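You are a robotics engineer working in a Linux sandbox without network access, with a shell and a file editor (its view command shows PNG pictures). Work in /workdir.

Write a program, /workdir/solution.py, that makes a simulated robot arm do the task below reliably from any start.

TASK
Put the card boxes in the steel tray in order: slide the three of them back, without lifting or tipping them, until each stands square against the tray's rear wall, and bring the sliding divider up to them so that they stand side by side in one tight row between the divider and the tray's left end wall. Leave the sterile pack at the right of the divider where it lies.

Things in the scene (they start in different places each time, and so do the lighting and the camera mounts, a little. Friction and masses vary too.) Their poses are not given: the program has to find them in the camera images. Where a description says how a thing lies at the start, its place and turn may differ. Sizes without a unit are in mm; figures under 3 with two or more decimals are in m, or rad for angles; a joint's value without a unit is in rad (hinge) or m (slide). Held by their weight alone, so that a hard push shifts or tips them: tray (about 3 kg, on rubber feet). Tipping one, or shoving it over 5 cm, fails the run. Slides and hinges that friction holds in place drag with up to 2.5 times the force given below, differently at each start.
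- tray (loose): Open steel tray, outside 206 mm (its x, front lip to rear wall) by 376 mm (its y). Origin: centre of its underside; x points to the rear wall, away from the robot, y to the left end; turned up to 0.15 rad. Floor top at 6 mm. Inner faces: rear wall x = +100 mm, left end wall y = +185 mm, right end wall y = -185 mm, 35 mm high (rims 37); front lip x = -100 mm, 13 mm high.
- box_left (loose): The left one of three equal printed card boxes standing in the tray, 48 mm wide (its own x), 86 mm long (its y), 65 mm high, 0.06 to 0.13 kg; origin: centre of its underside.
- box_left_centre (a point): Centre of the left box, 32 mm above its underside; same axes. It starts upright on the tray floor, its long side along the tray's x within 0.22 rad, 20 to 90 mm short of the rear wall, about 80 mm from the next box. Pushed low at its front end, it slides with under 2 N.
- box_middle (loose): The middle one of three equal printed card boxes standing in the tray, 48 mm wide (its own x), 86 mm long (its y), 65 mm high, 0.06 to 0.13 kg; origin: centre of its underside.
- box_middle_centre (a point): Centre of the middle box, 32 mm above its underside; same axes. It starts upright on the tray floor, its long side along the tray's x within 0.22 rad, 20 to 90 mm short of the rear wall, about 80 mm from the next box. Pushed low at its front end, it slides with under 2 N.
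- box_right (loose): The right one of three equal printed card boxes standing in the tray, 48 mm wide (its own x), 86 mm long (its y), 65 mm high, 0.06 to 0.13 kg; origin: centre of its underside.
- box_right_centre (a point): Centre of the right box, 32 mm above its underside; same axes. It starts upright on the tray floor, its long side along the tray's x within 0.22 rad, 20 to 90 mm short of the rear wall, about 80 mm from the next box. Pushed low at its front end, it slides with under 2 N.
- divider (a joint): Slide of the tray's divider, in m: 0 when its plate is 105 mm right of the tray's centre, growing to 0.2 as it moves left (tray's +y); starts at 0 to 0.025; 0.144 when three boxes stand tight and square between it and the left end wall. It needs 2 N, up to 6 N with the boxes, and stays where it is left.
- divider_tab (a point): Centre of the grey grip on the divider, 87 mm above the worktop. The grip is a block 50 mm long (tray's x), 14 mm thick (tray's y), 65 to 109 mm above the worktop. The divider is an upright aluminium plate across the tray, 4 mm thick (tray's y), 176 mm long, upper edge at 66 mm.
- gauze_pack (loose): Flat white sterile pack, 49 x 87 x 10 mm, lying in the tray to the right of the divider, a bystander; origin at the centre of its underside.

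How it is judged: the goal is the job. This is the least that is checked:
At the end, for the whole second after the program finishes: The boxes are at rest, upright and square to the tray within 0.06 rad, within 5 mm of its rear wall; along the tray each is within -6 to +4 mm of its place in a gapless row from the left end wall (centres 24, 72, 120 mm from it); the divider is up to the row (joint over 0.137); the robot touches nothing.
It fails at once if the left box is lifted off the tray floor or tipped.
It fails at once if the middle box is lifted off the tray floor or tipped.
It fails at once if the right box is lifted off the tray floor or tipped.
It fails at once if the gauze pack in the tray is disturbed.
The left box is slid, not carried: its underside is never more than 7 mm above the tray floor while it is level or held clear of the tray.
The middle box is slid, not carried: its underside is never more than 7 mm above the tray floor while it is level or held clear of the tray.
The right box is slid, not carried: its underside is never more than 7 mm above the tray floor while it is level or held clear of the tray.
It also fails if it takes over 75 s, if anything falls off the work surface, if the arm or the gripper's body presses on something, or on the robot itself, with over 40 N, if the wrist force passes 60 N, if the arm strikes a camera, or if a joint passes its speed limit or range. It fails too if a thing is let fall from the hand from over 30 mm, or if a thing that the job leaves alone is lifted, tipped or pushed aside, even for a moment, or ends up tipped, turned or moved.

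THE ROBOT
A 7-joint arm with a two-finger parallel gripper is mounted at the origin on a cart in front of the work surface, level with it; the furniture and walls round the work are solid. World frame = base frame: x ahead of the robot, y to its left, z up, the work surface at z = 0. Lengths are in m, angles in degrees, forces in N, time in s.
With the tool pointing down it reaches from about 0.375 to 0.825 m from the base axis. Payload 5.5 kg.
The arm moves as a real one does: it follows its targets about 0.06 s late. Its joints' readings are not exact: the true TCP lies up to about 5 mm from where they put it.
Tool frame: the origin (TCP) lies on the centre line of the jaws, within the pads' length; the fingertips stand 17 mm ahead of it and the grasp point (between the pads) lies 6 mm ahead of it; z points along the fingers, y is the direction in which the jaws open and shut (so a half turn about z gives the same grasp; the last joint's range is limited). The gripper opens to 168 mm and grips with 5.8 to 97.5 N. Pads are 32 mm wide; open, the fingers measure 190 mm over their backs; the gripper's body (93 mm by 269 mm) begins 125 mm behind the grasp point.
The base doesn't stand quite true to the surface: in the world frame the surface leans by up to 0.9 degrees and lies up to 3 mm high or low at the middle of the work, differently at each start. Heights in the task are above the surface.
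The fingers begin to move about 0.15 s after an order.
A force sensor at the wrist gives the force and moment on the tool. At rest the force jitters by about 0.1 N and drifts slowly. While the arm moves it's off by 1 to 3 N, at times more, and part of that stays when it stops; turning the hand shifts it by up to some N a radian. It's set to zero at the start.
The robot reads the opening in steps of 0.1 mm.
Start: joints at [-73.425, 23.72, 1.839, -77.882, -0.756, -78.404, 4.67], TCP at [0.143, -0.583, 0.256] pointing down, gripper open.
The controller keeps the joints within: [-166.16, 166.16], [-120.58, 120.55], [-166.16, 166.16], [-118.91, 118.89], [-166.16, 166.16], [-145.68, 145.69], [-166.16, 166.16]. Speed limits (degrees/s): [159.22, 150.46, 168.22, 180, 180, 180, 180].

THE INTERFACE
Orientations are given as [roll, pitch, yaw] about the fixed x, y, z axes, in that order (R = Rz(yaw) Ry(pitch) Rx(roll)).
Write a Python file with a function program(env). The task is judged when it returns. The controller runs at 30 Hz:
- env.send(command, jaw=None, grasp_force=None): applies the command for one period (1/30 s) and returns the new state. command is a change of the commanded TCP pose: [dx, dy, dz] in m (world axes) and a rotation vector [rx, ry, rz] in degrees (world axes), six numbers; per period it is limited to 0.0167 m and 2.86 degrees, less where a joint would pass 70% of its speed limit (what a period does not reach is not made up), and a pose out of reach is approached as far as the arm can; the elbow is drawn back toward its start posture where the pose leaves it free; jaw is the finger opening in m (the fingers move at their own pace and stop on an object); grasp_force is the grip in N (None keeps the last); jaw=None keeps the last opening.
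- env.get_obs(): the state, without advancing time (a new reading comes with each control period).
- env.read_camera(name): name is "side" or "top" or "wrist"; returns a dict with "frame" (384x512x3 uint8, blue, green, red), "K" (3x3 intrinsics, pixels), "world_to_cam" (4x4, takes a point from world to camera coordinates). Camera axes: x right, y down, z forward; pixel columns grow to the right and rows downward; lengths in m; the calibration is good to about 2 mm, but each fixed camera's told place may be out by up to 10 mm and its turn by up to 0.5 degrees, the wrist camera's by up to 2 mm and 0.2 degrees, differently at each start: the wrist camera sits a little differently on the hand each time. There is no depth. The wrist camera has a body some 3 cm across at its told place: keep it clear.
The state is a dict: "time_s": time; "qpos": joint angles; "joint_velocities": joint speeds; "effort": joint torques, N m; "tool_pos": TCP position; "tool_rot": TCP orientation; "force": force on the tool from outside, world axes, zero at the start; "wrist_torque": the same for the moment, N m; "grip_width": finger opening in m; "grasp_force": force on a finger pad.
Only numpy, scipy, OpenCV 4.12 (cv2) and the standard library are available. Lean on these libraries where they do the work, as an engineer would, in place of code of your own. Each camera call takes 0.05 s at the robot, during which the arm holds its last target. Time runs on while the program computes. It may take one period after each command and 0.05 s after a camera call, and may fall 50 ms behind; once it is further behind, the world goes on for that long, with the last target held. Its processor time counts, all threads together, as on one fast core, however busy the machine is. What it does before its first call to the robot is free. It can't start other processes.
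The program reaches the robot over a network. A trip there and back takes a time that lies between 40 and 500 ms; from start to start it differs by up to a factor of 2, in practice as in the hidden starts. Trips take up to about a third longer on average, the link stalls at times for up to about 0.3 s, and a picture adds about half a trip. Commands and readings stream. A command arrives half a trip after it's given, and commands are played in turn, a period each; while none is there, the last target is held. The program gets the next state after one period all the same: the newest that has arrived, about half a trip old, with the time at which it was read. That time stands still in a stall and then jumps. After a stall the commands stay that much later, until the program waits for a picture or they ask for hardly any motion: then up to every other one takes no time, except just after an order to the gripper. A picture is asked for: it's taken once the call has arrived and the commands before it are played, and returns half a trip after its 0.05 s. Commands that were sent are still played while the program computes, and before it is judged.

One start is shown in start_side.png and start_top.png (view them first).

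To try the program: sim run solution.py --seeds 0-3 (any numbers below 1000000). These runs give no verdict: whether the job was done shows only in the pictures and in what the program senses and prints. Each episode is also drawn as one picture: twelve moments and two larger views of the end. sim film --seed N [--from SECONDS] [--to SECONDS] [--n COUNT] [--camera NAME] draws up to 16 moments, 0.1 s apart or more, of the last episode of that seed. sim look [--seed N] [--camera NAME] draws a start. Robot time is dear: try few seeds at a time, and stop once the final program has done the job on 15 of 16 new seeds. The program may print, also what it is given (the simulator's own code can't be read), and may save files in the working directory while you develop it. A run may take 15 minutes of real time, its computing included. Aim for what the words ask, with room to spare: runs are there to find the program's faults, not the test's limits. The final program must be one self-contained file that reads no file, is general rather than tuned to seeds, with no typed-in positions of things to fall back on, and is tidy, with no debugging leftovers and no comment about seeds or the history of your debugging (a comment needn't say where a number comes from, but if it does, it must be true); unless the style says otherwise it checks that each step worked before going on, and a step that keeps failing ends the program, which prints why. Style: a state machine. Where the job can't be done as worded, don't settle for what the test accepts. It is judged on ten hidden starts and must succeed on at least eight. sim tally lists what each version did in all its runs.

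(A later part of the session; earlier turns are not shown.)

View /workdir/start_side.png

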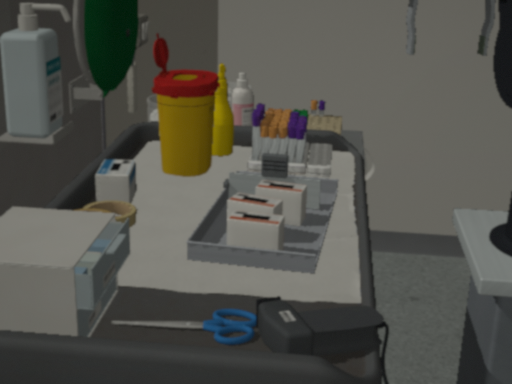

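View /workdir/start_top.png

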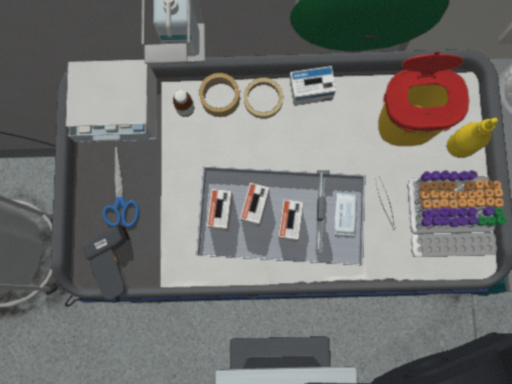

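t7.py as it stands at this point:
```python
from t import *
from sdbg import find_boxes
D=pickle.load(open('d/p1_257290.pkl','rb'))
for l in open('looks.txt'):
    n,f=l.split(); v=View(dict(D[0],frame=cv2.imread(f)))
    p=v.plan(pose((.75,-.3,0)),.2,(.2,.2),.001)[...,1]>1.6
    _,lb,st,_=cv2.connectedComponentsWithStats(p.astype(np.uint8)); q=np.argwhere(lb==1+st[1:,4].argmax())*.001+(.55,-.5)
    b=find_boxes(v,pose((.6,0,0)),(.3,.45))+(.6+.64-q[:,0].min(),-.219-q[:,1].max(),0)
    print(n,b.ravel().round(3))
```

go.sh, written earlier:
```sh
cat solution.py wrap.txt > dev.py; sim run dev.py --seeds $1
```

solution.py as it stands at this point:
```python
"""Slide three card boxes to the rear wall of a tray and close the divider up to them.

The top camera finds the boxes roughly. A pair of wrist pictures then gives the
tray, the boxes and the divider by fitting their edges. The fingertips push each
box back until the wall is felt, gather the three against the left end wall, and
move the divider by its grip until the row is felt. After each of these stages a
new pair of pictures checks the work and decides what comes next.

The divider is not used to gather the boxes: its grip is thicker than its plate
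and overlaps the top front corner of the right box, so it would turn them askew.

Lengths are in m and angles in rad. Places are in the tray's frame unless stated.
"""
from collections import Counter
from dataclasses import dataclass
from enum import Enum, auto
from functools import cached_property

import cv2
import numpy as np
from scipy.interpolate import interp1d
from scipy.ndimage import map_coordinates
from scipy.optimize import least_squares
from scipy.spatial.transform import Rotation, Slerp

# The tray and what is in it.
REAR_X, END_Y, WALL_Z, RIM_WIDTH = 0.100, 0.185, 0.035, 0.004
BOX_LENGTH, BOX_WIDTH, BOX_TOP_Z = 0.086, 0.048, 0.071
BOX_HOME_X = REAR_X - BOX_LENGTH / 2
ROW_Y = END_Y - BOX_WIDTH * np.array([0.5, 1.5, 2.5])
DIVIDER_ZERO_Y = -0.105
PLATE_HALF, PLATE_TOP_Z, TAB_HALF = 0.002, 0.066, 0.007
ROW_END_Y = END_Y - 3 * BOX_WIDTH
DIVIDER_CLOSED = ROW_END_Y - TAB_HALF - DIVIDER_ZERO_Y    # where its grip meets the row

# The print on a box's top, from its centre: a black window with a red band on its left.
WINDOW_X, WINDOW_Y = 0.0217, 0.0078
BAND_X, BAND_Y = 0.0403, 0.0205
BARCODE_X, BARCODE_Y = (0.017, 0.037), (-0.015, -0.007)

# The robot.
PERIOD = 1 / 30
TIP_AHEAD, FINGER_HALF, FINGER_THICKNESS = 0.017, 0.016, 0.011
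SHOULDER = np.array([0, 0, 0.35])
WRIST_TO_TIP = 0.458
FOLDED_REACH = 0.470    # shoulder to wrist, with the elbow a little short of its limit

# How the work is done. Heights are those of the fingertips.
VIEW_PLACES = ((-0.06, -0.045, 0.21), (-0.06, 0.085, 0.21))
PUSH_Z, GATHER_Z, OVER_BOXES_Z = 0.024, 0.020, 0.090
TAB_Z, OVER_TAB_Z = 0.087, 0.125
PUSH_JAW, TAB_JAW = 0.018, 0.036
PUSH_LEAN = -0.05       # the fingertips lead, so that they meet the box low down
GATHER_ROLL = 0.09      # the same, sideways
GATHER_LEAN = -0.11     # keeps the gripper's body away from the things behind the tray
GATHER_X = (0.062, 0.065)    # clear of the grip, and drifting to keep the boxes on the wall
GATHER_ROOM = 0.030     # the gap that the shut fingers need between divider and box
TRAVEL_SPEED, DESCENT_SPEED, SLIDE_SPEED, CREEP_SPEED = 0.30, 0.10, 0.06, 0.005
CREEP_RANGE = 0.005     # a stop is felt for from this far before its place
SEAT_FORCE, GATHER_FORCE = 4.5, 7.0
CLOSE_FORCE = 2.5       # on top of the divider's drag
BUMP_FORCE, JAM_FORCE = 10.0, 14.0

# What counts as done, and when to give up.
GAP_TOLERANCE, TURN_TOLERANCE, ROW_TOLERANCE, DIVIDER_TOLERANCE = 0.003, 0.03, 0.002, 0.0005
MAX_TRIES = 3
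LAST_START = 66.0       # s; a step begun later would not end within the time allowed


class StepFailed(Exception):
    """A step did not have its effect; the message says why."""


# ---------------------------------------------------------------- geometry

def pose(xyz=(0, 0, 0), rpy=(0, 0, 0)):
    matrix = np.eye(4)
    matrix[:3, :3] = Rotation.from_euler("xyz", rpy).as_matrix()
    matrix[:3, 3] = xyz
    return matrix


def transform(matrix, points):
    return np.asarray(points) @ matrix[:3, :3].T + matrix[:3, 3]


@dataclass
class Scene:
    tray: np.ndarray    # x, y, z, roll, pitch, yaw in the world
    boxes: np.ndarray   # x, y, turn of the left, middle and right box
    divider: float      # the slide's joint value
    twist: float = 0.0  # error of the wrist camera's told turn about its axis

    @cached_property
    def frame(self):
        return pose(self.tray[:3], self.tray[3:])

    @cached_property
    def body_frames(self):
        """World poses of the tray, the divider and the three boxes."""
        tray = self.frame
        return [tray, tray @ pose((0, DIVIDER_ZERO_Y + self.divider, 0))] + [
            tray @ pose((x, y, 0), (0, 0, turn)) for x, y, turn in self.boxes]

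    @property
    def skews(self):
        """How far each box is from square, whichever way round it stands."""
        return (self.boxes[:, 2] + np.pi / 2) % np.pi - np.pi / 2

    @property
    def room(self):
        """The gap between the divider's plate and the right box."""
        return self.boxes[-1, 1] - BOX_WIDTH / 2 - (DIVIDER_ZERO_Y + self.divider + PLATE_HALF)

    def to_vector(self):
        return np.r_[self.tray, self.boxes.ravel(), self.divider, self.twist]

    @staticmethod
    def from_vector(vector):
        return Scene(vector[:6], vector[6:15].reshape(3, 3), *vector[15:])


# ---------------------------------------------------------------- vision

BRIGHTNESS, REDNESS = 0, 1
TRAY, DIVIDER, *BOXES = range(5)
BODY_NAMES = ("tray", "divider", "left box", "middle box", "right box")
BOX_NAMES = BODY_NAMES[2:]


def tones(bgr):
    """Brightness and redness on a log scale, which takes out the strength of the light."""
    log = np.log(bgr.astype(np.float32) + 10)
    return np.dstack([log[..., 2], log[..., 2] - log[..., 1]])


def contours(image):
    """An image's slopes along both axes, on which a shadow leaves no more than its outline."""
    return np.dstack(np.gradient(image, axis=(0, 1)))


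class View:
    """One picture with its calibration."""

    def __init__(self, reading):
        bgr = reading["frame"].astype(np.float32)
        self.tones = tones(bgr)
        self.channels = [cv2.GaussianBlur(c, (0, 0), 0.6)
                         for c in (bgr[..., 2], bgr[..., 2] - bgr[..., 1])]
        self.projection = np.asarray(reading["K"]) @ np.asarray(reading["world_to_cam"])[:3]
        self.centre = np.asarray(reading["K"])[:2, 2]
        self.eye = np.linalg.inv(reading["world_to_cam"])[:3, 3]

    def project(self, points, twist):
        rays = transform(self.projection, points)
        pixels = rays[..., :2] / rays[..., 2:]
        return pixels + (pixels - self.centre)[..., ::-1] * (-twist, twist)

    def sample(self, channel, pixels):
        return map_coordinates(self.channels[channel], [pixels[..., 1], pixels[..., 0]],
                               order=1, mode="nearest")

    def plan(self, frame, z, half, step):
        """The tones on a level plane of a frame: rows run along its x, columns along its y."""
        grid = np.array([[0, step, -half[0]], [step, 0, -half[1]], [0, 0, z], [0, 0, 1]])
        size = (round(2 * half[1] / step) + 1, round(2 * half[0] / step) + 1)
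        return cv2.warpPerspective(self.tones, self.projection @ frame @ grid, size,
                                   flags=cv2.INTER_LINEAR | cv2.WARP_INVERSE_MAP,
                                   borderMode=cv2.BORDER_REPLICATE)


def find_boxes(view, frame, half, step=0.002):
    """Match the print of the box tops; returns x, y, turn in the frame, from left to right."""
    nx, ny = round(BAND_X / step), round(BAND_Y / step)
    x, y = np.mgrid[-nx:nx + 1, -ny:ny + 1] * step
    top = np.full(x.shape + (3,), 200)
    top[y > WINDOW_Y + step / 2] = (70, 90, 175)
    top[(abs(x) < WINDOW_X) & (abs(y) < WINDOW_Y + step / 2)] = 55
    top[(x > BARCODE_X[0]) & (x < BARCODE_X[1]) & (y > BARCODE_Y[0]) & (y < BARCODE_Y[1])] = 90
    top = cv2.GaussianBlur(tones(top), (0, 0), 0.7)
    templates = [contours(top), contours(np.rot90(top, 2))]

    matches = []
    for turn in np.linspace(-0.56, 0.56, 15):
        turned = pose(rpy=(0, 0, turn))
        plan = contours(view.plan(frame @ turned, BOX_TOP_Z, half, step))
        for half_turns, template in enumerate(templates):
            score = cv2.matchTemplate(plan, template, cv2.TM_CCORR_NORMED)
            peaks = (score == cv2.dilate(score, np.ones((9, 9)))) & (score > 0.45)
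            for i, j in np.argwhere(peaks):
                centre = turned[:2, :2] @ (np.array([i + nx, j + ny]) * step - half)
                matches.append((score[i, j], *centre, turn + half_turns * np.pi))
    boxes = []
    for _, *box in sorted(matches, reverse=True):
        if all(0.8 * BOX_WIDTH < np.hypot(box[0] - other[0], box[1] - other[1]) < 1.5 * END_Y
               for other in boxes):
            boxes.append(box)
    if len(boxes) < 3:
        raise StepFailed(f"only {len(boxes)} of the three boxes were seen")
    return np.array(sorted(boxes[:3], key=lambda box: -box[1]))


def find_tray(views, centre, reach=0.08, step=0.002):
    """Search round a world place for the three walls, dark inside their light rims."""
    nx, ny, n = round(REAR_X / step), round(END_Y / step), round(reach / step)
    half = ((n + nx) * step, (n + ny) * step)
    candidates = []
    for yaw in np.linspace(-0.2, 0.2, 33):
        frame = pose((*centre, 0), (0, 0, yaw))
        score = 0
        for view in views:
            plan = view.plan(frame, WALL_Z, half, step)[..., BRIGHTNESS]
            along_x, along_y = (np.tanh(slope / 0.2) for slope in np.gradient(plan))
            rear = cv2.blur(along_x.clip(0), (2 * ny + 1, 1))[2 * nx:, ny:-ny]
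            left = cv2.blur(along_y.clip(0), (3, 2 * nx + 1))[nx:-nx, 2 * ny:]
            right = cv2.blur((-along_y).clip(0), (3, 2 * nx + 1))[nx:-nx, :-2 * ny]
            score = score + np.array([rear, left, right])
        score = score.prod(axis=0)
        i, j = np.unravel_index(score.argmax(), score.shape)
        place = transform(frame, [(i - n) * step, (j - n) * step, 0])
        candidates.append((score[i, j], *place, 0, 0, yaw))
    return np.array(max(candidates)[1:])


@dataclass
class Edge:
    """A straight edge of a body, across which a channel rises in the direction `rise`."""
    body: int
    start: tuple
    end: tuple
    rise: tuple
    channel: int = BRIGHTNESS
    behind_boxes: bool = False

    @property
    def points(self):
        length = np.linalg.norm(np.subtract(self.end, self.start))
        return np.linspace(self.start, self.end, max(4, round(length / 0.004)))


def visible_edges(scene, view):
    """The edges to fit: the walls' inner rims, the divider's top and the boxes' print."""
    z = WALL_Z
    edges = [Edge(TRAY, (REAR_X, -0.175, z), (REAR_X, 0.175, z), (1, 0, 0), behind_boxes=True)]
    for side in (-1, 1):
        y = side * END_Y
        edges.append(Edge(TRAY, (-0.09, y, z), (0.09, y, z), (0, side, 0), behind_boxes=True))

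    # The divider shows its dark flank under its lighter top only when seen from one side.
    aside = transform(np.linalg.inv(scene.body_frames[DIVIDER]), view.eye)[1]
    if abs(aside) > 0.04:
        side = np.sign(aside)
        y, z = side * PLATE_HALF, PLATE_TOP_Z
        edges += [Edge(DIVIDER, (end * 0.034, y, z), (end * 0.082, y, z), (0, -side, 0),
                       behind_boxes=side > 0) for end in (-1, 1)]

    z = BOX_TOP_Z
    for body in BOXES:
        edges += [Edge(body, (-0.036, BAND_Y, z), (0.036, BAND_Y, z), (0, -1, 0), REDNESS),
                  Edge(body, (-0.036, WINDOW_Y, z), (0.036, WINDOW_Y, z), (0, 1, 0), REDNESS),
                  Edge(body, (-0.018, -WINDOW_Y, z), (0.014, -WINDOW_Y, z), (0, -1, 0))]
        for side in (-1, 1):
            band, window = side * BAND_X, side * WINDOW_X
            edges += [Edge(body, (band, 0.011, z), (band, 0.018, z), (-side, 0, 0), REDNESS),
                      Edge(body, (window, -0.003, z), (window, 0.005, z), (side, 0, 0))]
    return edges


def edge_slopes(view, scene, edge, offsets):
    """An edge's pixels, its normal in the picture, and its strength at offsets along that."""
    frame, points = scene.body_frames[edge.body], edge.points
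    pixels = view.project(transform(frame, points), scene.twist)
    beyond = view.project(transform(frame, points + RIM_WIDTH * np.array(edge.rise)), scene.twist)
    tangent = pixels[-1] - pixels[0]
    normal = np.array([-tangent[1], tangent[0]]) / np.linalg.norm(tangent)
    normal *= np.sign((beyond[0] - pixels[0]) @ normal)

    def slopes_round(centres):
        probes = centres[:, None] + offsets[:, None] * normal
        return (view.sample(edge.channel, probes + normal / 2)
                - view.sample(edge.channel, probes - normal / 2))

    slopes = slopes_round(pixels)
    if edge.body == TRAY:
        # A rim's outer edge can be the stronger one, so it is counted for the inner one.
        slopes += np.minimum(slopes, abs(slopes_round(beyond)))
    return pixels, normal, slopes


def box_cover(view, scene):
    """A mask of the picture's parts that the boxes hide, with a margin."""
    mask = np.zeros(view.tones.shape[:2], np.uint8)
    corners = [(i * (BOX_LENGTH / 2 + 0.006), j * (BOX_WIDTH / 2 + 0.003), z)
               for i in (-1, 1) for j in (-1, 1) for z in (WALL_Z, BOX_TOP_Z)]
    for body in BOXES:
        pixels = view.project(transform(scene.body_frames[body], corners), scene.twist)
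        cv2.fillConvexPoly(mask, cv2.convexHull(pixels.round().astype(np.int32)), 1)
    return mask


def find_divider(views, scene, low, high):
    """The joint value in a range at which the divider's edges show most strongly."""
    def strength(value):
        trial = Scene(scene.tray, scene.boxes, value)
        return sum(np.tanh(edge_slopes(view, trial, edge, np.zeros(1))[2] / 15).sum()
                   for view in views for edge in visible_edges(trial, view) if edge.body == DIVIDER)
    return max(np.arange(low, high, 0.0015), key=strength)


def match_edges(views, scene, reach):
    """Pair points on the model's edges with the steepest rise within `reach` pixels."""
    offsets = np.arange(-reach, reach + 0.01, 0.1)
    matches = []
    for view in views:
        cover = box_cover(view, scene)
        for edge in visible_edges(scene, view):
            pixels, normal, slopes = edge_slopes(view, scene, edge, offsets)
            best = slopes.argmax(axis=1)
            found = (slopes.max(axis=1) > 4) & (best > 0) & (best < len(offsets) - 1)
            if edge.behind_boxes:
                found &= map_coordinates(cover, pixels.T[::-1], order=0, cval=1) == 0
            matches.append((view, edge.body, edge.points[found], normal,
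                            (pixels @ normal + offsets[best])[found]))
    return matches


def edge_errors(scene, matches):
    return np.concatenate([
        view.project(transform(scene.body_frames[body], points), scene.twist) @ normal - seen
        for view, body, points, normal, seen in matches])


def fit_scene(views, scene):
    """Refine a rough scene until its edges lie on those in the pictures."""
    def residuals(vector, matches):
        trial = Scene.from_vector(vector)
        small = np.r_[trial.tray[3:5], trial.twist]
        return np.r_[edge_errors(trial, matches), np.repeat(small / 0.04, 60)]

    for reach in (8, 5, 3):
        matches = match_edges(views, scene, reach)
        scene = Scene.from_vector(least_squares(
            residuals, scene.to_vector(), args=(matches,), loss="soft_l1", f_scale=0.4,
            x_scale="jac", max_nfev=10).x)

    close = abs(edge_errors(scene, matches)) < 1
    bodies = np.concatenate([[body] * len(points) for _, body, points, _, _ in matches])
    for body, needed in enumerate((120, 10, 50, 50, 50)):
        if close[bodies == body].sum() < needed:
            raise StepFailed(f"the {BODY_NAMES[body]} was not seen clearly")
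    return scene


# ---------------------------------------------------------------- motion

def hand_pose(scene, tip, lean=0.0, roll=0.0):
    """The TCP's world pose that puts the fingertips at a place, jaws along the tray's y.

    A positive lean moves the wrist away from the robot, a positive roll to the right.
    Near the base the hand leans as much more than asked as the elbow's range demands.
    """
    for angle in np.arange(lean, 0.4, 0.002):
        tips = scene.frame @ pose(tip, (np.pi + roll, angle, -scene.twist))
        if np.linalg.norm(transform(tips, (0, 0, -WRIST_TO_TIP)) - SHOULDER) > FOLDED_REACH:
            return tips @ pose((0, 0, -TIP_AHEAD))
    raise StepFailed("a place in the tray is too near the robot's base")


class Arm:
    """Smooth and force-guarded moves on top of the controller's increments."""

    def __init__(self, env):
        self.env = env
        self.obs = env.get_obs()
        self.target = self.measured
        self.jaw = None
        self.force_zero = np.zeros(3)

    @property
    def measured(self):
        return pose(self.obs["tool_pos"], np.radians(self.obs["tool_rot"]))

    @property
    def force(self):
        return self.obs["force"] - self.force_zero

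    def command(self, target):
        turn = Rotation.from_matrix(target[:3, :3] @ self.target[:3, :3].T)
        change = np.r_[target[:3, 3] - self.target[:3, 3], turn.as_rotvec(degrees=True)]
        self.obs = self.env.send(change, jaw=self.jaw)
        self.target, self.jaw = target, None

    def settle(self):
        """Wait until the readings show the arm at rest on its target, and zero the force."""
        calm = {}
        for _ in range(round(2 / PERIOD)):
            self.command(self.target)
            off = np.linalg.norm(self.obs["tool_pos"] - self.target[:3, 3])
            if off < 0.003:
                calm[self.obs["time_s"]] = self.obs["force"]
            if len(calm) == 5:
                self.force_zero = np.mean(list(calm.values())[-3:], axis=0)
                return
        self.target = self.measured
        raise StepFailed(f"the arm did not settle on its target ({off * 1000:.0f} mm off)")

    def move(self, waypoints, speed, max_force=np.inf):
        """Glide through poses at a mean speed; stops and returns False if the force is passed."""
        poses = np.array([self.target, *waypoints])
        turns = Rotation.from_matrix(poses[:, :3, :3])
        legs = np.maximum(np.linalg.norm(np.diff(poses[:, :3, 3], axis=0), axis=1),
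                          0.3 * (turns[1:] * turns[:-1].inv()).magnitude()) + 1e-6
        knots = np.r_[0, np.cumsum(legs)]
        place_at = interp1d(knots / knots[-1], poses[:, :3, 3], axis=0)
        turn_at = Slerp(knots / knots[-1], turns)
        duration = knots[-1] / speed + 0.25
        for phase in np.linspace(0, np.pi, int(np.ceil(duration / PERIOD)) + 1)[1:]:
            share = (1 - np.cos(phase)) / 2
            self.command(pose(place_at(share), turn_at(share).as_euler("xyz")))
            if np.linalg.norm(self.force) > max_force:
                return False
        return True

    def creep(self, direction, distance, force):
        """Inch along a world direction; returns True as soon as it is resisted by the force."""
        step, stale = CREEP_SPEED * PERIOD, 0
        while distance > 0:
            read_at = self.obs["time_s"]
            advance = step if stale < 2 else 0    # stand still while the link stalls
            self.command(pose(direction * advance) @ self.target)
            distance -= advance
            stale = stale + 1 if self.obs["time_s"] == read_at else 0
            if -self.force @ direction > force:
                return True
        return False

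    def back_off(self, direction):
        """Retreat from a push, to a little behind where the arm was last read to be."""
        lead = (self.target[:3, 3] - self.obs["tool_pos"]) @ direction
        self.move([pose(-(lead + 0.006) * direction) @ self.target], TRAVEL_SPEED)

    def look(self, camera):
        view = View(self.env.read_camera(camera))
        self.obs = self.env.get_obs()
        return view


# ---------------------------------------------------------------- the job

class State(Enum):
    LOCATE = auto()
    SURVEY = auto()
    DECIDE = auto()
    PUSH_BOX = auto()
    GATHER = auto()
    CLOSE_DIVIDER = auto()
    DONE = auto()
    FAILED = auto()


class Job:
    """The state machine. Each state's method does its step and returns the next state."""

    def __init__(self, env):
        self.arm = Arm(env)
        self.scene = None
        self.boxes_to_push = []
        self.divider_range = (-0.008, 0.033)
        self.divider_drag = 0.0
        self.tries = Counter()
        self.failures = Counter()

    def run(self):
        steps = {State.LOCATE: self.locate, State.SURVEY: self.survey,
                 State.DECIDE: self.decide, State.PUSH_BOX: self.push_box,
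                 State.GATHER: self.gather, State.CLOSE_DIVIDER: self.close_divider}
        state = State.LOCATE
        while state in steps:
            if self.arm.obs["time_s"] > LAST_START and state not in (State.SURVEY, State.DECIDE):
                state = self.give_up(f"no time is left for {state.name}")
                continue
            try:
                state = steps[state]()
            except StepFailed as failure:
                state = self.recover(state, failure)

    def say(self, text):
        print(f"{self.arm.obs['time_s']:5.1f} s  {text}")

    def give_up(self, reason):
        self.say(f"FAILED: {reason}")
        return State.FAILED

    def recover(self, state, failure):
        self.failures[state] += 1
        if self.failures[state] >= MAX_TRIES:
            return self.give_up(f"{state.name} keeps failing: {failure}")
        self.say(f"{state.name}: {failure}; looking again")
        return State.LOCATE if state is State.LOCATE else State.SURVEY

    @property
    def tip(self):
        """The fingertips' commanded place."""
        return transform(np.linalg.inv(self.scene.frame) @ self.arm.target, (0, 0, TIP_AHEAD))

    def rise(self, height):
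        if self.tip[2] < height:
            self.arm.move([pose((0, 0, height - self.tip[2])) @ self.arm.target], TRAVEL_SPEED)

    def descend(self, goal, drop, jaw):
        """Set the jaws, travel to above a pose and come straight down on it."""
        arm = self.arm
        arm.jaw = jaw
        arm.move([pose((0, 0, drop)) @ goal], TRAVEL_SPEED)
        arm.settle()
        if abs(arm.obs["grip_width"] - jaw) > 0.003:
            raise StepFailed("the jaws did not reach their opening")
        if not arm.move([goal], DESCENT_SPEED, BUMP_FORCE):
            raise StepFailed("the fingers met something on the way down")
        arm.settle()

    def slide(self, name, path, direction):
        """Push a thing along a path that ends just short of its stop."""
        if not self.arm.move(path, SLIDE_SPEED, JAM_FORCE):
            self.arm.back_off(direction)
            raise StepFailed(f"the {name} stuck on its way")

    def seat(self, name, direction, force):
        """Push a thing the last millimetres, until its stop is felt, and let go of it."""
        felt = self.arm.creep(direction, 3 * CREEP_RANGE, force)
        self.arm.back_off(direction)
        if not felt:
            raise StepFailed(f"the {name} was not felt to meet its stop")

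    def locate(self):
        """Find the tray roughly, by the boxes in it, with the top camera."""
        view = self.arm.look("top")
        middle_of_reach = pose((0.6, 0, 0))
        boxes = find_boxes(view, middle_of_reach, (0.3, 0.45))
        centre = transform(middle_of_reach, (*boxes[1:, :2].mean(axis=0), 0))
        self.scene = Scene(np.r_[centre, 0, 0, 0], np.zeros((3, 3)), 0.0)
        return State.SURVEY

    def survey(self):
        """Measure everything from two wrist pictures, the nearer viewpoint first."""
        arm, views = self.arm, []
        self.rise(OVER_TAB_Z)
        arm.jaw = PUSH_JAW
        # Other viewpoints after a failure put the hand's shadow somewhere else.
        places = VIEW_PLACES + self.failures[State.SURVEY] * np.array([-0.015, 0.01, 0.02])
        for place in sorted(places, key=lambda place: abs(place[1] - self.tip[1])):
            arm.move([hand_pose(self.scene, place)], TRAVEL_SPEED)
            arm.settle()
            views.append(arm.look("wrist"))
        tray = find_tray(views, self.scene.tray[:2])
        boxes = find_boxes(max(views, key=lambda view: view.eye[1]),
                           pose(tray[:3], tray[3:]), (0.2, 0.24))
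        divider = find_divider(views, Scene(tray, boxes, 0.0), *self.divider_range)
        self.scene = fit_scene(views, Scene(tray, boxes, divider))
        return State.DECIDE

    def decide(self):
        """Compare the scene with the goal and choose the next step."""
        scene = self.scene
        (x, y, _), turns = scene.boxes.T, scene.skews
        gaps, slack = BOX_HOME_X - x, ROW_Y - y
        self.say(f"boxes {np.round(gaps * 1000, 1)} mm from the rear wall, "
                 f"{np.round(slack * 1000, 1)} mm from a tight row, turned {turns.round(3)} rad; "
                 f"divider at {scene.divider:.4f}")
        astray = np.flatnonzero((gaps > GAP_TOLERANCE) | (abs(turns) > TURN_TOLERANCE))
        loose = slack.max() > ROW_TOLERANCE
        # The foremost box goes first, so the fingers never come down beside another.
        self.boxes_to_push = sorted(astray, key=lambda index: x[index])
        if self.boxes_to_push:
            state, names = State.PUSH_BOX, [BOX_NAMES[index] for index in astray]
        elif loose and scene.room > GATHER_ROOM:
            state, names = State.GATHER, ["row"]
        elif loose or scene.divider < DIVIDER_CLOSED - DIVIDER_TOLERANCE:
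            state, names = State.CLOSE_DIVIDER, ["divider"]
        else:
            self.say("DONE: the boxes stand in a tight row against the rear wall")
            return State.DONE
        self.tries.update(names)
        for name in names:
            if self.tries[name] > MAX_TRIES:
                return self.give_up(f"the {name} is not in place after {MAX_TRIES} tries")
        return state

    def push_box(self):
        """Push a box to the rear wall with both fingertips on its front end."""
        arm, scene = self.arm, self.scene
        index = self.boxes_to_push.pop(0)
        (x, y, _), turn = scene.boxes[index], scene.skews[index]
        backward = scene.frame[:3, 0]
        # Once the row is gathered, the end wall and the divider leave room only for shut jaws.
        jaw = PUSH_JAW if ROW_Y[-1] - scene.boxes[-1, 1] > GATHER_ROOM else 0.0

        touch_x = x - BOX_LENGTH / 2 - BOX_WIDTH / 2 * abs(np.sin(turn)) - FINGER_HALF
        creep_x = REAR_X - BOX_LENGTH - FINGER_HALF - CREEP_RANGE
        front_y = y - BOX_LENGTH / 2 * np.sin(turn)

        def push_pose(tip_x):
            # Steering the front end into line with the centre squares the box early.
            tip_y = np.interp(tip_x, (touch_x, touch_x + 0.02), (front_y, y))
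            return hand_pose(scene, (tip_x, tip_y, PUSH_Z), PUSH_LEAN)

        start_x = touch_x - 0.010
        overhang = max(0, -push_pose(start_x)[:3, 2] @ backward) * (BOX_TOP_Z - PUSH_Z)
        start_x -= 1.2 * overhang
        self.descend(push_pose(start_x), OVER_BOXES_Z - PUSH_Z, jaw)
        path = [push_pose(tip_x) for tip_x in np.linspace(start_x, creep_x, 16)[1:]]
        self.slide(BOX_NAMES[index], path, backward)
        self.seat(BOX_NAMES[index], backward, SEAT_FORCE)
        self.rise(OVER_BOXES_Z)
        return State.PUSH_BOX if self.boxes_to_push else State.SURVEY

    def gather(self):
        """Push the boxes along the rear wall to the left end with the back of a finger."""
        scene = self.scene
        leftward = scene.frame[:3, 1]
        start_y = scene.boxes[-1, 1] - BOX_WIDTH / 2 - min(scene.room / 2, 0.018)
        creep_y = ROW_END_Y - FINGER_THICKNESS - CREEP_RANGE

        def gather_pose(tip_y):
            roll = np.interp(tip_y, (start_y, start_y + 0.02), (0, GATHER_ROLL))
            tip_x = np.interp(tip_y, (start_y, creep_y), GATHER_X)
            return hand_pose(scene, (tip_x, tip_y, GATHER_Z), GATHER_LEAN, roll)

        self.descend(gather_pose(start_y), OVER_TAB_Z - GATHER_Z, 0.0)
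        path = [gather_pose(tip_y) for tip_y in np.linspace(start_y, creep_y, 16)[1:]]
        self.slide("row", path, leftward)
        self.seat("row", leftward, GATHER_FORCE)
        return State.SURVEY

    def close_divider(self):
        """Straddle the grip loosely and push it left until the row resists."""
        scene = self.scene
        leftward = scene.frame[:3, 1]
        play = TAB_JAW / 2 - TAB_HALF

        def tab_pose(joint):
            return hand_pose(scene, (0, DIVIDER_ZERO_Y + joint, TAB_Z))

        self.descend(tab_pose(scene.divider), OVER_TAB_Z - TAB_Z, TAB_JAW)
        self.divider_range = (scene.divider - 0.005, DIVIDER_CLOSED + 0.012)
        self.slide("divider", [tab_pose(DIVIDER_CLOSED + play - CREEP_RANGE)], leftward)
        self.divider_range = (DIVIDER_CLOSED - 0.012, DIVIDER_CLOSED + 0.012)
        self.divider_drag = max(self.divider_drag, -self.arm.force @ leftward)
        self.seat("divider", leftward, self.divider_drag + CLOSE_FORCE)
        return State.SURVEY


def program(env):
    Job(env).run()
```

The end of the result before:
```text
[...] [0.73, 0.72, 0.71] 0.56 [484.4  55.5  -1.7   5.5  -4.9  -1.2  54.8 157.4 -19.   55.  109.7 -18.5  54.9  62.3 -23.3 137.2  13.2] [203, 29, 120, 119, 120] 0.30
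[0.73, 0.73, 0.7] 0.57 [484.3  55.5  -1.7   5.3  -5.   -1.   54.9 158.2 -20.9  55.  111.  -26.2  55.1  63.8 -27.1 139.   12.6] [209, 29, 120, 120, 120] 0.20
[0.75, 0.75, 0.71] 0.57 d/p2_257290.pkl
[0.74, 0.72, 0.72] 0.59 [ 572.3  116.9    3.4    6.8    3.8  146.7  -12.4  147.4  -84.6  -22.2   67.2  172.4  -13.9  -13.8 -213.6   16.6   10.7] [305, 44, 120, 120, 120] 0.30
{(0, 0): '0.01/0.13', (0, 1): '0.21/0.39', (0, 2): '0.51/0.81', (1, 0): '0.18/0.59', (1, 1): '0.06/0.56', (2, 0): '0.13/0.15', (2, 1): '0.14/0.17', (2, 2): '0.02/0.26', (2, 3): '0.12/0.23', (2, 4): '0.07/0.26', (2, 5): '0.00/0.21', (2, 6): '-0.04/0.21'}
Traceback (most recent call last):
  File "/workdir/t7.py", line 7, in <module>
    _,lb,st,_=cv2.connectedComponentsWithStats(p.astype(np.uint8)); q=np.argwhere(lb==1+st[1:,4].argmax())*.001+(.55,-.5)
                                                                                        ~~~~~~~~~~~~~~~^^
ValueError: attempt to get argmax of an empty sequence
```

```bash
cd /workdir; sed -i 's/>1.6/>.8/' t7.py; sed -i 's/(120, 10, 50, 50, 50)/(120, 17, 80, 80, 80)/' solution.py; python3 t7.py | cut -c1-28 | paste - - - - -
```

```bash
cd /workdir; sh go.sh 12,34,54
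```

```text
[0.7, 0.69, 0.68] 0.52 10 [ 	[0.65, 0.65, 0.64] 0.52 11 [	[0.61, 0.61, 0.6] 0.51 12 [ 	[0.78, 0.77, 0.75] 0.58 13 [	[0.65, 0.64, 0.64] 0.50 14 [
[0.74, 0.73, 0.72] 0.56 15 [	[0.6, 0.59, 0.59] 0.47 16 [ 	[0.73, 0.73, 0.72] 0.53 17 [	[0.61, 0.6, 0.6] 0.50 18 [ 0	[0.69, 0.65, 0.65] 0.51 19 [
[0.67, 0.67, 0.64] 0.55 20 [	[0.69, 0.68, 0.67] 0.59 21 [	[0.6, 0.59, 0.59] 0.47 22 [ 	[0.65, 0.63, 0.63] 0.50 23 [	[0.69, 0.68, 0.66] 0.55 24 [
[0.69, 0.68, 0.68] 0.57 25 [	[0.68, 0.66, 0.66] 0.51 26 [	[0.62, 0.61, 0.61] 0.58 27 [	[0.65, 0.64, 0.64] 0.51 28 [	[0.64, 0.63, 0.63] 0.53 29 [
[0.69, 0.69, 0.68] 0.58 30 [	[0.62, 0.61, 0.6] 0.53 31 [ 	[0.63, 0.62, 0.62] 0.51 32 [	[0.62, 0.62, 0.61] 0.56 33 [	[0.73, 0.72, 0.71] 0.54 34 [
[0.72, 0.72, 0.71] 0.53 35 [	[0.71, 0.7, 0.69] 0.53 36 [ 	[0.61, 0.6, 0.6] 0.48 37 [ 0	[0.71, 0.71, 0.68] 0.54 38 [	[0.62, 0.61, 0.61] 0.51 39 [
[0.74, 0.72, 0.7] 0.55 40 [ 	[0.74, 0.73, 0.69] 0.55 41 [	[0.72, 0.71, 0.68] 0.53 42 [	[0.65, 0.62, 0.61] 0.51 43 [	[0.64, 0.63, 0.62] 0.49 44 [
[0.64, 0.63, 0.63] 0.49 45 [	[0.7, 0.63, 0.62] 0.54 46 [0	[0.7, 0.66, 0.65] 0.54 47 [ 	[0.62, 0.62, 0.61] 0.48 48 [	[0.71, 0.7, 0.7] 0.52 49 [ 0
[0.63, 0.63, 0.62] 0.54 50 [	[0.64, 0.64, 0.63] 0.51 51 [	[0.63, 0.62, 0.61] 0.48 52 [	[0.65, 0.64, 0.63] 0.50 53 [	[0.7, 0.67, 0.67] 0.51 54 [ 
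[0.63, 0.62, 0.62] 0.49 55 [	[0.63, 0.62, 0.6] 0.52 56 [0	[0.62, 0.61, 0.6] 0.51 57 [ 	[0.73, 0.72, 0.71] 0.57 58 [	[0.69, 0.66, 0.64] 0.52 59 [
```

```text
seed 12: ran (56.94 s, 3.48 s of it while the program computed)
  peaks (forces smoothed over 0.04 s; joint_speed as a share of its limit): {'wrist_N': 12.21, 'joint_speed': 0.25}
  printed:
         tray [491.4, -0.8, 2.6, -5.0, -4.0, -91.9] 0.0125
      5.4 s  boxes [43.  42.7 69.4] mm from the rear wall, [22.2 56.6 76.8] mm from a tight row, turned [-0.211 -0.174 -0.411] rad; divider at 0.0166
         tray [491.3, -0.7, 3.0, -1.6, -4.6, -89.6] 0.0135
     25.9 s  boxes [1.  1.  0.9] mm from the rear wall, [23.4 58.5 75. ] mm from a tight row, turned [-0.     0.002  0.001] rad; divider at 0.0168
         tray [491.7, -1.2, 2.6, -0.5, -1.7, -94.6] 0.0132
     36.7 s  boxes [2.7 3.1 2.3] mm from the rear wall, [ 0.2 -0.4 -1.3] mm from a tight row, turned [0.022 0.021 0.017] rad; divider at 0.0172
         tray [491.4, -0.9, 2.7, -1.2, -1.0, -92.0] 0.0145
     45.0 s  boxes [2.3 2.1 2. ] mm from the rear wall, [ 0.5  0.  -0.9] mm from a tight row, turned [0.022 0.021 0.022] rad; divider at 0.0169
         tray [491.3, -0.9, 2.8, -2.4, -1.7, -93.5] 0.0133
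     55.0 s  boxes [2.3 2.2 1.9] mm from the rear wall, [ 0.5 -0.1 -1. ] mm from a tight row, turned [0.022 0.019 0.022] rad; divider at 0.1400
     55.0 s  DONE: the boxes stand in a tight row against the rear wall
    d/r_7857.pkl
seed 34: ran (51.37 s, 3.08 s of it while the program computed)
  peaks (forces smoothed over 0.04 s; joint_speed as a share of its limit): {'wrist_N': 15.13, 'joint_speed': 0.26}
  printed:
         tray [476.6, 18.0, -1.6, -1.2, 1.3, 15.9] 0.0116
      5.5 s  boxes [86.3 38.4 80.4] mm from the rear wall, [30.4 52.2 79.1] mm from a tight row, turned [0.137 0.027 0.188] rad; divider at 0.0140
         tray [476.5, 18.2, -1.6, 1.1, 5.6, 17.7] 0.013
     28.4 s  boxes [1.1 1.1 1.1] mm from the rear wall, [29.9 53.5 77.7] mm from a tight row, turned [ 0.     0.004 -0.004] rad; divider at 0.0141
         tray [476.6, 18.1, -1.6, -1.4, 6.4, 15.4] 0.0117
     39.3 s  boxes [2.  1.7 1.4] mm from the rear wall, [ 0.8  0.2 -0.7] mm from a tight row, turned [0.008 0.006 0.007] rad; divider at 0.0140
         tray [476.5, 18.3, -1.4, -0.9, 4.9, 17.5] 0.0135
     49.3 s  boxes [1.4 1.3 1.2] mm from the rear wall, [ 0.8  0.1 -0.7] mm from a tight row, turned [0.002 0.006 0.003] rad; divider at 0.1403
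     49.3 s  DONE: the boxes stand in a tight row against the rear wall
    d/r_2995.pkl
seed 54: ran (47.29 s, 3.01 s of it while the program computed)
  peaks (forces smoothed over 0.04 s; joint_speed as a share of its limit): {'wrist_N': 12.66, 'joint_speed': 0.24}
  printed:
         tray [592.6, -15.9, -2.1, 5.4, 1.0, -118.4] 0.0127
      5.3 s  boxes [57.1 50.2 75.6] mm from the rear wall, [13.1 52.8 83.9] mm from a tight row, turned [-0.075  0.11  -0.099] rad; divider at 0.0194
         tray [592.6, -16.0, -2.0, 7.5, 6.1, -119.9] 0.0134
     25.3 s  boxes [1.7 1.3 1.1] mm from the rear wall, [15.2 53.  84.4] mm from a tight row, turned [ 0.    -0.001  0.003] rad; divider at 0.0194
         tray [592.6, -16.2, -2.0, 8.1, 6.0, -120.6] 0.013
     35.9 s  boxes [2.1 2.7 1.9] mm from the rear wall, [ 1.3  0.5 -0.3] mm from a tight row, turned [0.028 0.025 0.027] rad; divider at 0.0196
         tray [592.7, -16.0, -1.8, 7.1, 4.3, -118.1] 0.0136
     45.2 s  boxes [1.8 2.4 1.8] mm from the rear wall, [ 1.5  0.8 -0.1] mm from a tight row, turned [0.025 0.026 0.024] rad; divider at 0.1389
     45.2 s  DONE: the boxes stand in a tight row against the rear wall
    d/r_0355.pkl
seed 12 drawn, picture: /workdir/pics/film_16_12.png
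seed 34 drawn, picture: /workdir/pics/film_16_34.png
seed 54 drawn, picture: /workdir/pics/film_16_54.png
3 run
```

```bash
cd /workdir; cat > an2.py <<'E'
from solution import *
import pickle,sys
np.set_printoptions(precision=1,suppress=True,linewidth=200)
L=pickle.load(open(sys.argv[1],'rb'))
i,j,d,T,r=L['marks'][int(sys.argv[2])];Ti=np.linalg.inv(T)
for k in [*range(i-int(sys.argv[3]),i+9,3),*range(i+9,j+16,4)]:
        o,t,z=L['obs'][k]; m=Ti@pose(o['tool_pos'],np.radians(o['tool_rot']))
        print('%.2f'%o['time_s'],transform(m,(0,0,.017))*1000,Rotation.from_matrix(m[:3,:3]@np.diag([1,-1,-1])).as_euler('xyz')*1000,Ti[:3,:3]@(o['force']-z))
E
python3 an2.py d/r_0355.pkl 3 54; echo;python3 an2.py d/r_0355.pkl 4 0; echo; python3 an2.py d/r_7857.pkl 3 54; sim film --seed 34 --from 7.5 --to 11 --n 8 --camera side;  cp $(ls -t pics/*|head -1) m2.png
```

View /workdir/pics/film_16_54.png

View /workdir/m2.png

```text
28.61 [ 61.9 -61.7  20. ] [  -0.2 -110.4  -13.4] [ 0.1 -0.1  0.9]
28.71 [ 61.9 -61.6  20. ] [   0.1 -110.4  -13.4] [ 0.1 -0.1  0.6]
28.81 [ 61.9 -61.5  19.9] [   0.4 -110.4  -13.3] [-0.  -0.   0.5]
28.91 [ 62.  -60.9  19.6] [   2.8 -110.2  -12.8] [ 0.1 -0.   1. ]
29.01 [ 61.9 -58.9  18.9] [  11.  -109.6  -12.7] [-0.1 -0.2  0.5]
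29.11 [ 62.4 -56.2  18.9] [  23.5 -110.8  -12.7] [-1.1 -1.7  2.1]
29.21 [ 63.7 -52.9  19.8] [  39.9 -113.8  -13.5] [-0.3 -1.5 -0.2]
29.31 [ 63.8 -48.5  20.4] [  59.9 -113.8  -13.8] [-0.8 -0.  -0. ]
29.41 [ 63.7 -43.6  20.7] [  81.2 -113.1  -15.2] [ 0.  -1.6 -0. ]
29.51 [ 63.9 -38.3  20.8] [  91.3 -112.8  -16.7] [ 0.2 -1.3  0.7]
29.61 [ 63.6 -29.7  20.7] [  92.8 -111.4  -17.8] [-0.  -0.7  1.1]
29.71 [ 63.1 -17.8  20.6] [  94.2 -109.9  -14.2] [ 0.4 -0.6  1.5]
29.81 [62.4 -8.8 20.7] [  93.3 -108.6  -12.2] [-0.1 -0.5  0.3]
29.91 [61.7 -1.9 20.7] [  91.8 -107.5  -11.9] [ 0.1 -1.1 -0.4]
30.01 [61.4  4.5 20.8] [  90.8 -107.2  -12.2] [-0.4 -0.5  0.5]
30.11 [62.7 10.5 21.2] [  90.5 -109.3  -12.5] [-0.5 -0.4 -0.2]
30.21 [63.9 15.6 21.1] [  90.2 -110.3  -12.7] [-1.2 -3.   3. ]
30.31 [64.2 19.  20.9] [  89.1 -110.1  -12.9] [-1.1 -4.1  3.6]
30.41 [64.4 21.9 20.6] [  89.2 -110.2  -13.5] [-1.5 -5.   3.5]
30.51 [64.5 23.8 20.5] [  89.3 -110.1  -13.2] [-2.4 -5.9  4.7]
30.61 [64.5 24.4 20.5] [  89.3 -110.1  -13.2] [-2.4 -5.4  4.4]
30.71 [64.5 24.5 20.5] [  89.3 -110.1  -13.8] [-2.5 -6.   4. ]
30.84 [64.5 25.  20.5] [  89.2 -110.   -14.1] [-2.2 -5.4  3.7]
30.98 [64.5 25.7 20.5] [  89.3 -110.   -14.1] [-1.8 -5.1  3.6]
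31.11 [64.5 26.4 20.5] [  89.3 -110.   -14.1] [-1.6 -4.8  3.4]
31.24 [64.5 27.1 20.5] [  89.3 -110.   -14.1] [-1.5 -5.1  3.6]
31.38 [64.5 27.8 20.5] [  89.4 -110.   -14.1] [-1.6 -4.5  3.4]
31.51 [64.5 28.6 20.5] [  89.5 -109.9  -14. ] [-1.5 -4.9  3.2]
31.64 [64.5 29.3 20.5] [  89.5 -109.9  -14. ] [-1.9 -5.2  3.5]
31.77 [64.5 29.9 20.5] [  89.4 -110.   -13.8] [-2.7 -6.7  4.3]
31.91 [64.5 30.  20.5] [  88.6 -110.   -13.9] [-1.5 -7.9  4.7]
32.04 [64.5 30.  20.5] [  88.  -110.   -13.9] [ -2.6 -10.1   4.6]
32.17 [64.6 29.8 20.5] [  87.9 -110.3  -12.1] [-0.9 -0.5  1.2]
32.31 [65.5 25.6 20.6] [  87.4 -111.9   -9.9] [0.4 0.3 0.9]

40.74 [ 0.5 38.2 87.6] [  0.1  -1.9 -12.8] [ 1.1 -2.4  2.2]
40.84 [ 0.4 39.5 87.6] [  0.1  -1.7 -12.8] [ 1.1 -2.3  2.4]
40.94 [ 0.3 39.9 87.6] [  0.1  -1.6 -13. ] [ 1.1 -2.6  2. ]
41.04 [ 0.3 40.2 87.6] [  0.   -1.4 -13.3] [ 1.5 -2.5  1.9]
41.17 [ 0.3 40.9 87.6] [  0.   -1.3 -13.2] [ 1.5 -2.8  1.7]
41.31 [ 0.1 41.7 87.5] [ -0.1  -1.1 -12.9] [ 1.5 -3.   1.6]
41.44 [ 0.1 42.4 87.5] [ -0.1  -1.1 -12.8] [ 1.7 -2.5  2. ]
41.58 [ 0.1 43.1 87.5] [ -0.1  -1.1 -12.7] [ 1.3 -2.7  1.6]
41.71 [ 0.1 43.8 87.5] [ -0.1  -1.1 -12.7] [ 1.6 -2.5  1.9]
41.84 [ 0.1 44.2 87.5] [ -0.4  -1.  -12.6] [ 2.1 -6.9  1.6]
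41.98 [ 0.1 44.3 87.5] [ -1.1  -0.8 -12.5] [ 2.5 -9.3  1.8]
42.11 [ 0.  44.3 87.5] [ -1.1  -0.8 -10.9] [ 1.2 -6.3  2.8]
42.24 [ 0.4 42.3 87.5] [-0.8 -0.7 -6.8] [-0.5  0.7  0.7]

29.17 [ 61.7 -52.4  21.7] [  -0.2 -109.9  -13.6] [ 0.  -0.2 -0.6]
29.27 [ 61.8 -52.3  20. ] [  -0.2 -110.1  -13.6] [ 0.6 -0.3 -0.4]
29.37 [ 61.8 -52.3  20. ] [  -0.1 -110.3  -13.6] [-0.   0.3  0.4]
29.47 [ 61.9 -52.2  20. ] [  -0.  -110.3  -13.5] [-0.4  0.4  0.3]
29.57 [ 61.9 -52.1  19.9] [   0.4 -110.2  -13.3] [-0.2  0.3  0.5]
29.67 [ 62.  -50.8  19.4] [   5.2 -110.   -12.6] [ 0.  -0.1 -0.1]
29.77 [ 62.7 -48.4  19.3] [  15.3 -111.3  -12.5] [-0.  -0.   0.1]
29.87 [ 64.  -45.4  19.9] [  29.9 -114.2  -12.9] [ 0.  -0.7  1.7]
29.97 [ 63.7 -41.6  20.4] [  48.3 -113.6  -13.6] [ 0.8 -0.8  0.6]
30.07 [ 63.4 -36.9  20.6] [  69.9 -112.8  -14. ] [ 0.3 -0.2 -0.1]
30.17 [ 63.4 -31.9  20.6] [  89.9 -112.1  -17.4] [-0.5 -0.5 -0.6]
30.27 [ 63.5 -25.9  20.7] [  92.8 -111.2  -20.6] [ 0.4 -2.3 -1. ]
30.37 [ 63.  -14.3  20.7] [  94.5 -109.6  -16.6] [ 0.3 -0.4 -0. ]
30.47 [62.4 -4.9 20.9] [  93.2 -108.2  -12.1] [-0.3  0.7 -0. ]
30.57 [62.5  2.1 21.1] [  91.8 -108.8  -11.4] [ 0.1 -0.9 -0.5]
30.67 [62.9  8.3 21.3] [  91.1 -109.9  -11.9] [-0.4 -2.  -0.5]
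30.77 [62.8 13.3 20.9] [  90.1 -109.7  -12.4] [ 0.  -3.2  2.7]
30.87 [63.1 17.8 20.5] [  89.8 -109.3  -13.1] [-0.  -2.4  2.3]
30.97 [63.8 21.5 20.4] [  89.8 -109.6  -13.1] [-0.7 -3.3  3. ]
31.07 [64.2 23.8 20.3] [  89.7 -109.8  -13. ] [-2.  -5.6  4.6]
31.17 [64.2 24.4 20.3] [  89.3 -109.7  -13.2] [-1.8 -5.8  4.6]
31.27 [64.2 24.4 20.3] [  89.3 -109.7  -14. ] [-1.6 -5.4  3.9]
31.40 [64.2 25.  20.3] [  89.5 -109.6  -14.4] [-1. -4.  3.]
31.53 [64.2 26.  20.3] [  89.6 -109.6  -14.1] [-2.2 -4.5  2.3]
31.67 [64.3 26.8 20.3] [  89.6 -109.5  -13.8] [-3.  -6.1  4.3]
31.80 [64.3 27.5 20.3] [  89.6 -109.7  -13.7] [-2.9 -5.4  2.9]
31.93 [64.3 28.2 20.3] [  89.8 -109.7  -13.8] [-2.6 -6.5  4.1]
32.07 [64.3 28.9 20.3] [  89.6 -109.8  -13.5] [-2.8 -6.1  4.8]
32.20 [64.3 29.4 20.3] [  89.6 -109.7  -13.8] [-2.5 -5.4  3.7]
32.33 [64.3 30.2 20.3] [  89.8 -109.7  -13.9] [-2.4 -5.4  3.1]
32.47 [64.3 30.8 20.3] [  89.7 -109.6  -13.8] [-2.7 -6.8  3.1]
32.58 [64.3 30.9 20.3] [  89.  -109.6  -13.7] [-2.3 -8.4  2.9]
32.58 [64.3 30.9 20.3] [  89.  -109.6  -13.7] [-2.3 -8.4  2.9]
32.87 [64.3 31.  20.3] [  88.2 -109.6  -13.8] [ -2.2 -11.    3.1]
33.00 [64.3 31.  20.3] [  88.2 -109.6  -13.8] [ -2.2 -10.6   2.9]
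picture: /workdir/pics/part_2_34.png
```

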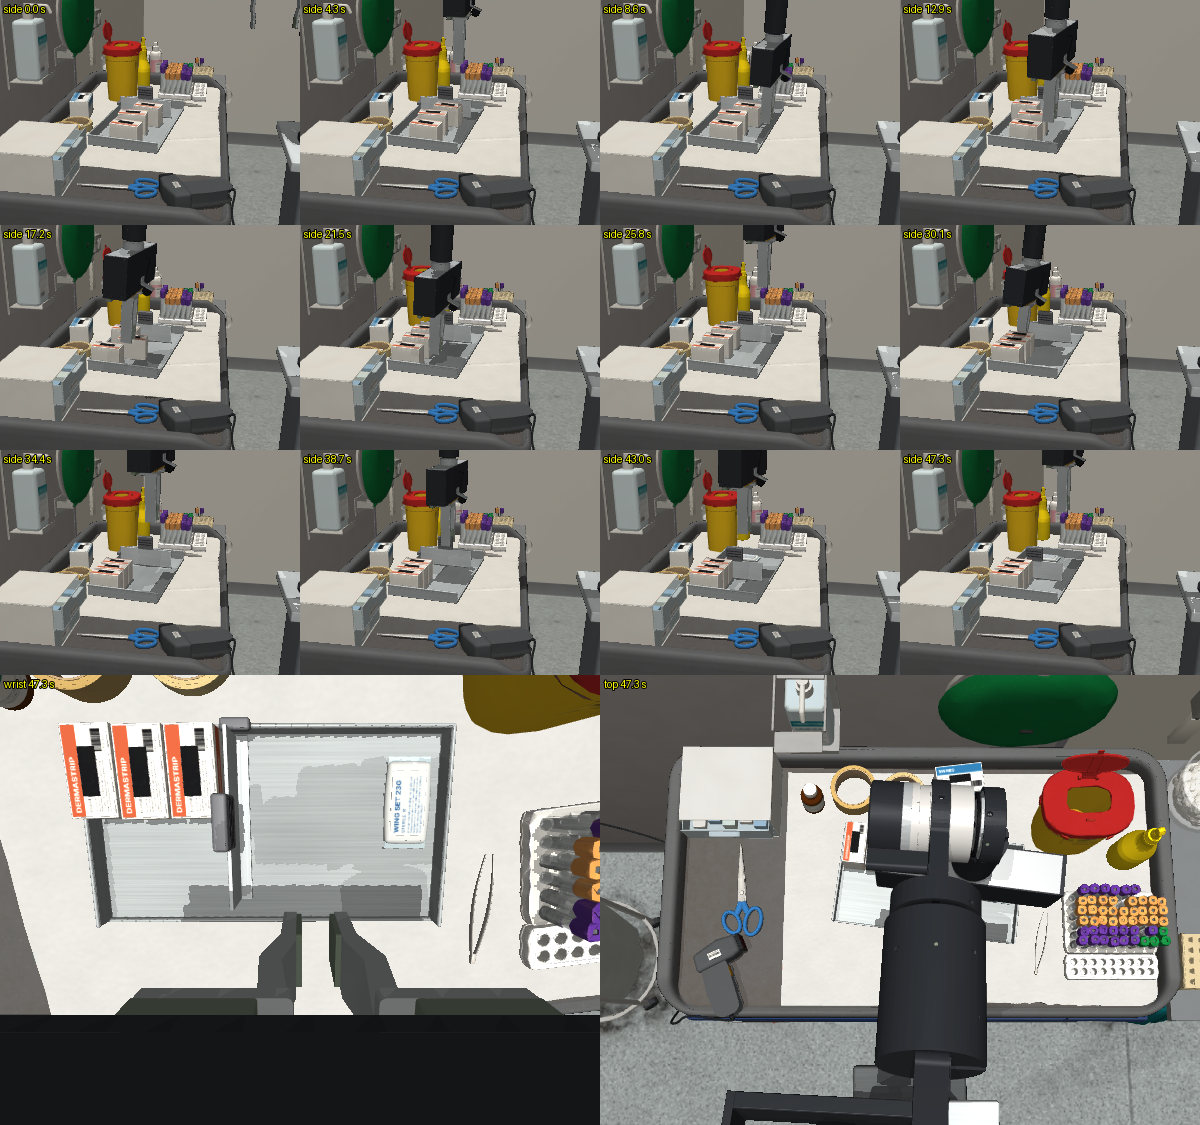

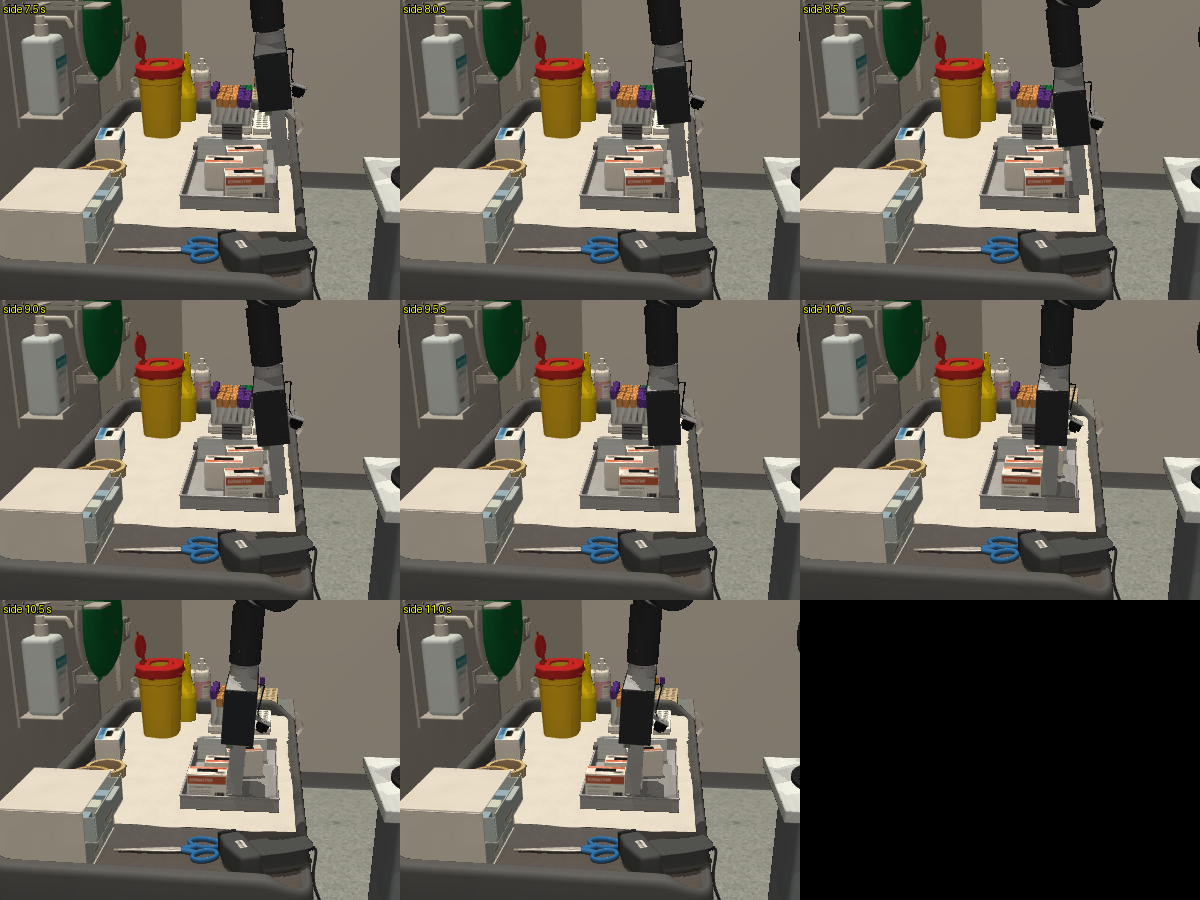

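```bash
cd /workdir; python3 - <<'E'
s=open('solution.py').read()
a=s.index("GATHER_LEAN =");b=s.index("GATHER_ROOM =")
s=s[:a]+'''GATHER_LEAN = -0.04     # body away from the things behind the tray, fingers still clear of the grip
GATHER_X = (0.054, 0.056)    # near the boxes' middle, drifting back to keep them on the wall
'''+s[b:]
s=s.replace("GATHER_FORCE = 4.5, 7.0","GATHER_FORCE = 4.5, 8.5")
open('solution.py','w').write(s)
E
sed -i "s/print('     tray'.*; return de/return de/" wrap.txt; sh go.sh 12,54,27
```

```text
seed 12: ran (48.6 s, 2.95 s of it while the program computed)
  peaks (forces smoothed over 0.04 s; joint_speed as a share of its limit): {'wrist_N': 17.27, 'joint_speed': 0.25}
  printed:
      5.4 s  boxes [43.  42.7 69.4] mm from the rear wall, [22.2 56.6 76.8] mm from a tight row, turned [-0.211 -0.174 -0.411] rad; divider at 0.0166
     25.9 s  boxes [1.  1.  0.9] mm from the rear wall, [23.4 58.5 75. ] mm from a tight row, turned [-0.     0.002  0.001] rad; divider at 0.0168
     36.7 s  boxes [2.2 2.8 2.1] mm from the rear wall, [ 0.4 -0.2 -1.1] mm from a tight row, turned [0.02  0.016 0.017] rad; divider at 0.0170
     46.6 s  boxes [1.8 2.2 1.9] mm from the rear wall, [ 0.7  0.1 -0.8] mm from a tight row, turned [0.018 0.017 0.014] rad; divider at 0.1399
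     46.6 s  DONE: the boxes stand in a tight row against the rear wall
    d/r_7857.pkl
seed 54: ran (47.16 s, 2.91 s of it while the program computed)
  peaks (forces smoothed over 0.04 s; joint_speed as a share of its limit): {'wrist_N': 14.88, 'joint_speed': 0.24}
  printed:
      5.3 s  boxes [57.1 50.2 75.6] mm from the rear wall, [13.1 52.8 83.9] mm from a tight row, turned [-0.075  0.11  -0.099] rad; divider at 0.0194
     25.3 s  boxes [1.7 1.3 1.1] mm from the rear wall, [15.2 53.  84.4] mm from a tight row, turned [ 0.    -0.001  0.003] rad; divider at 0.0194
     35.8 s  boxes [2.2 2.5 2.6] mm from the rear wall, [ 0.9  0.1 -0.8] mm from a tight row, turned [0.016 0.017 0.02 ] rad; divider at 0.0196
     45.3 s  boxes [1.2 2.  2.1] mm from the rear wall, [ 1.3  0.5 -0.4] mm from a tight row, turned [0.013 0.016 0.014] rad; divider at 0.1395
     45.3 s  DONE: the boxes stand in a tight row against the rear wall
    d/r_0355.pkl
seed 27: ran (48.41 s, 3.03 s of it while the program computed)
  peaks (forces smoothed over 0.04 s; joint_speed as a share of its limit): {'wrist_N': 13.01, 'joint_speed': 0.25}
  printed:
      5.3 s  boxes [53.9 72.3 50.2] mm from the rear wall, [15.9 49.1 86. ] mm from a tight row, turned [0.05  0.035 0.004] rad; divider at 0.0210
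     24.9 s  boxes [1.5 1.5 1.3] mm from the rear wall, [17.5 48.6 86.6] mm from a tight row, turned [0.007 0.01  0.003] rad; divider at 0.0211
     36.1 s  boxes [2.5 2.1 2.9] mm from the rear wall, [ 0.1 -0.7 -1.4] mm from a tight row, turned [0.007 0.006 0.003] rad; divider at 0.0215
     46.5 s  boxes [1.2 1.2 2.3] mm from the rear wall, [ 0.6 -0.2 -0.9] mm from a tight row, turned [0.004 0.005 0.   ] rad; divider at 0.1406
     46.5 s  DONE: the boxes stand in a tight row against the rear wall
    d/r_5845.pkl
seed 12 drawn, picture: /workdir/pics/film_19_12.png
seed 27 drawn, picture: /workdir/pics/film_19_27.png
seed 54 drawn, picture: /workdir/pics/film_19_54.png
3 run
```

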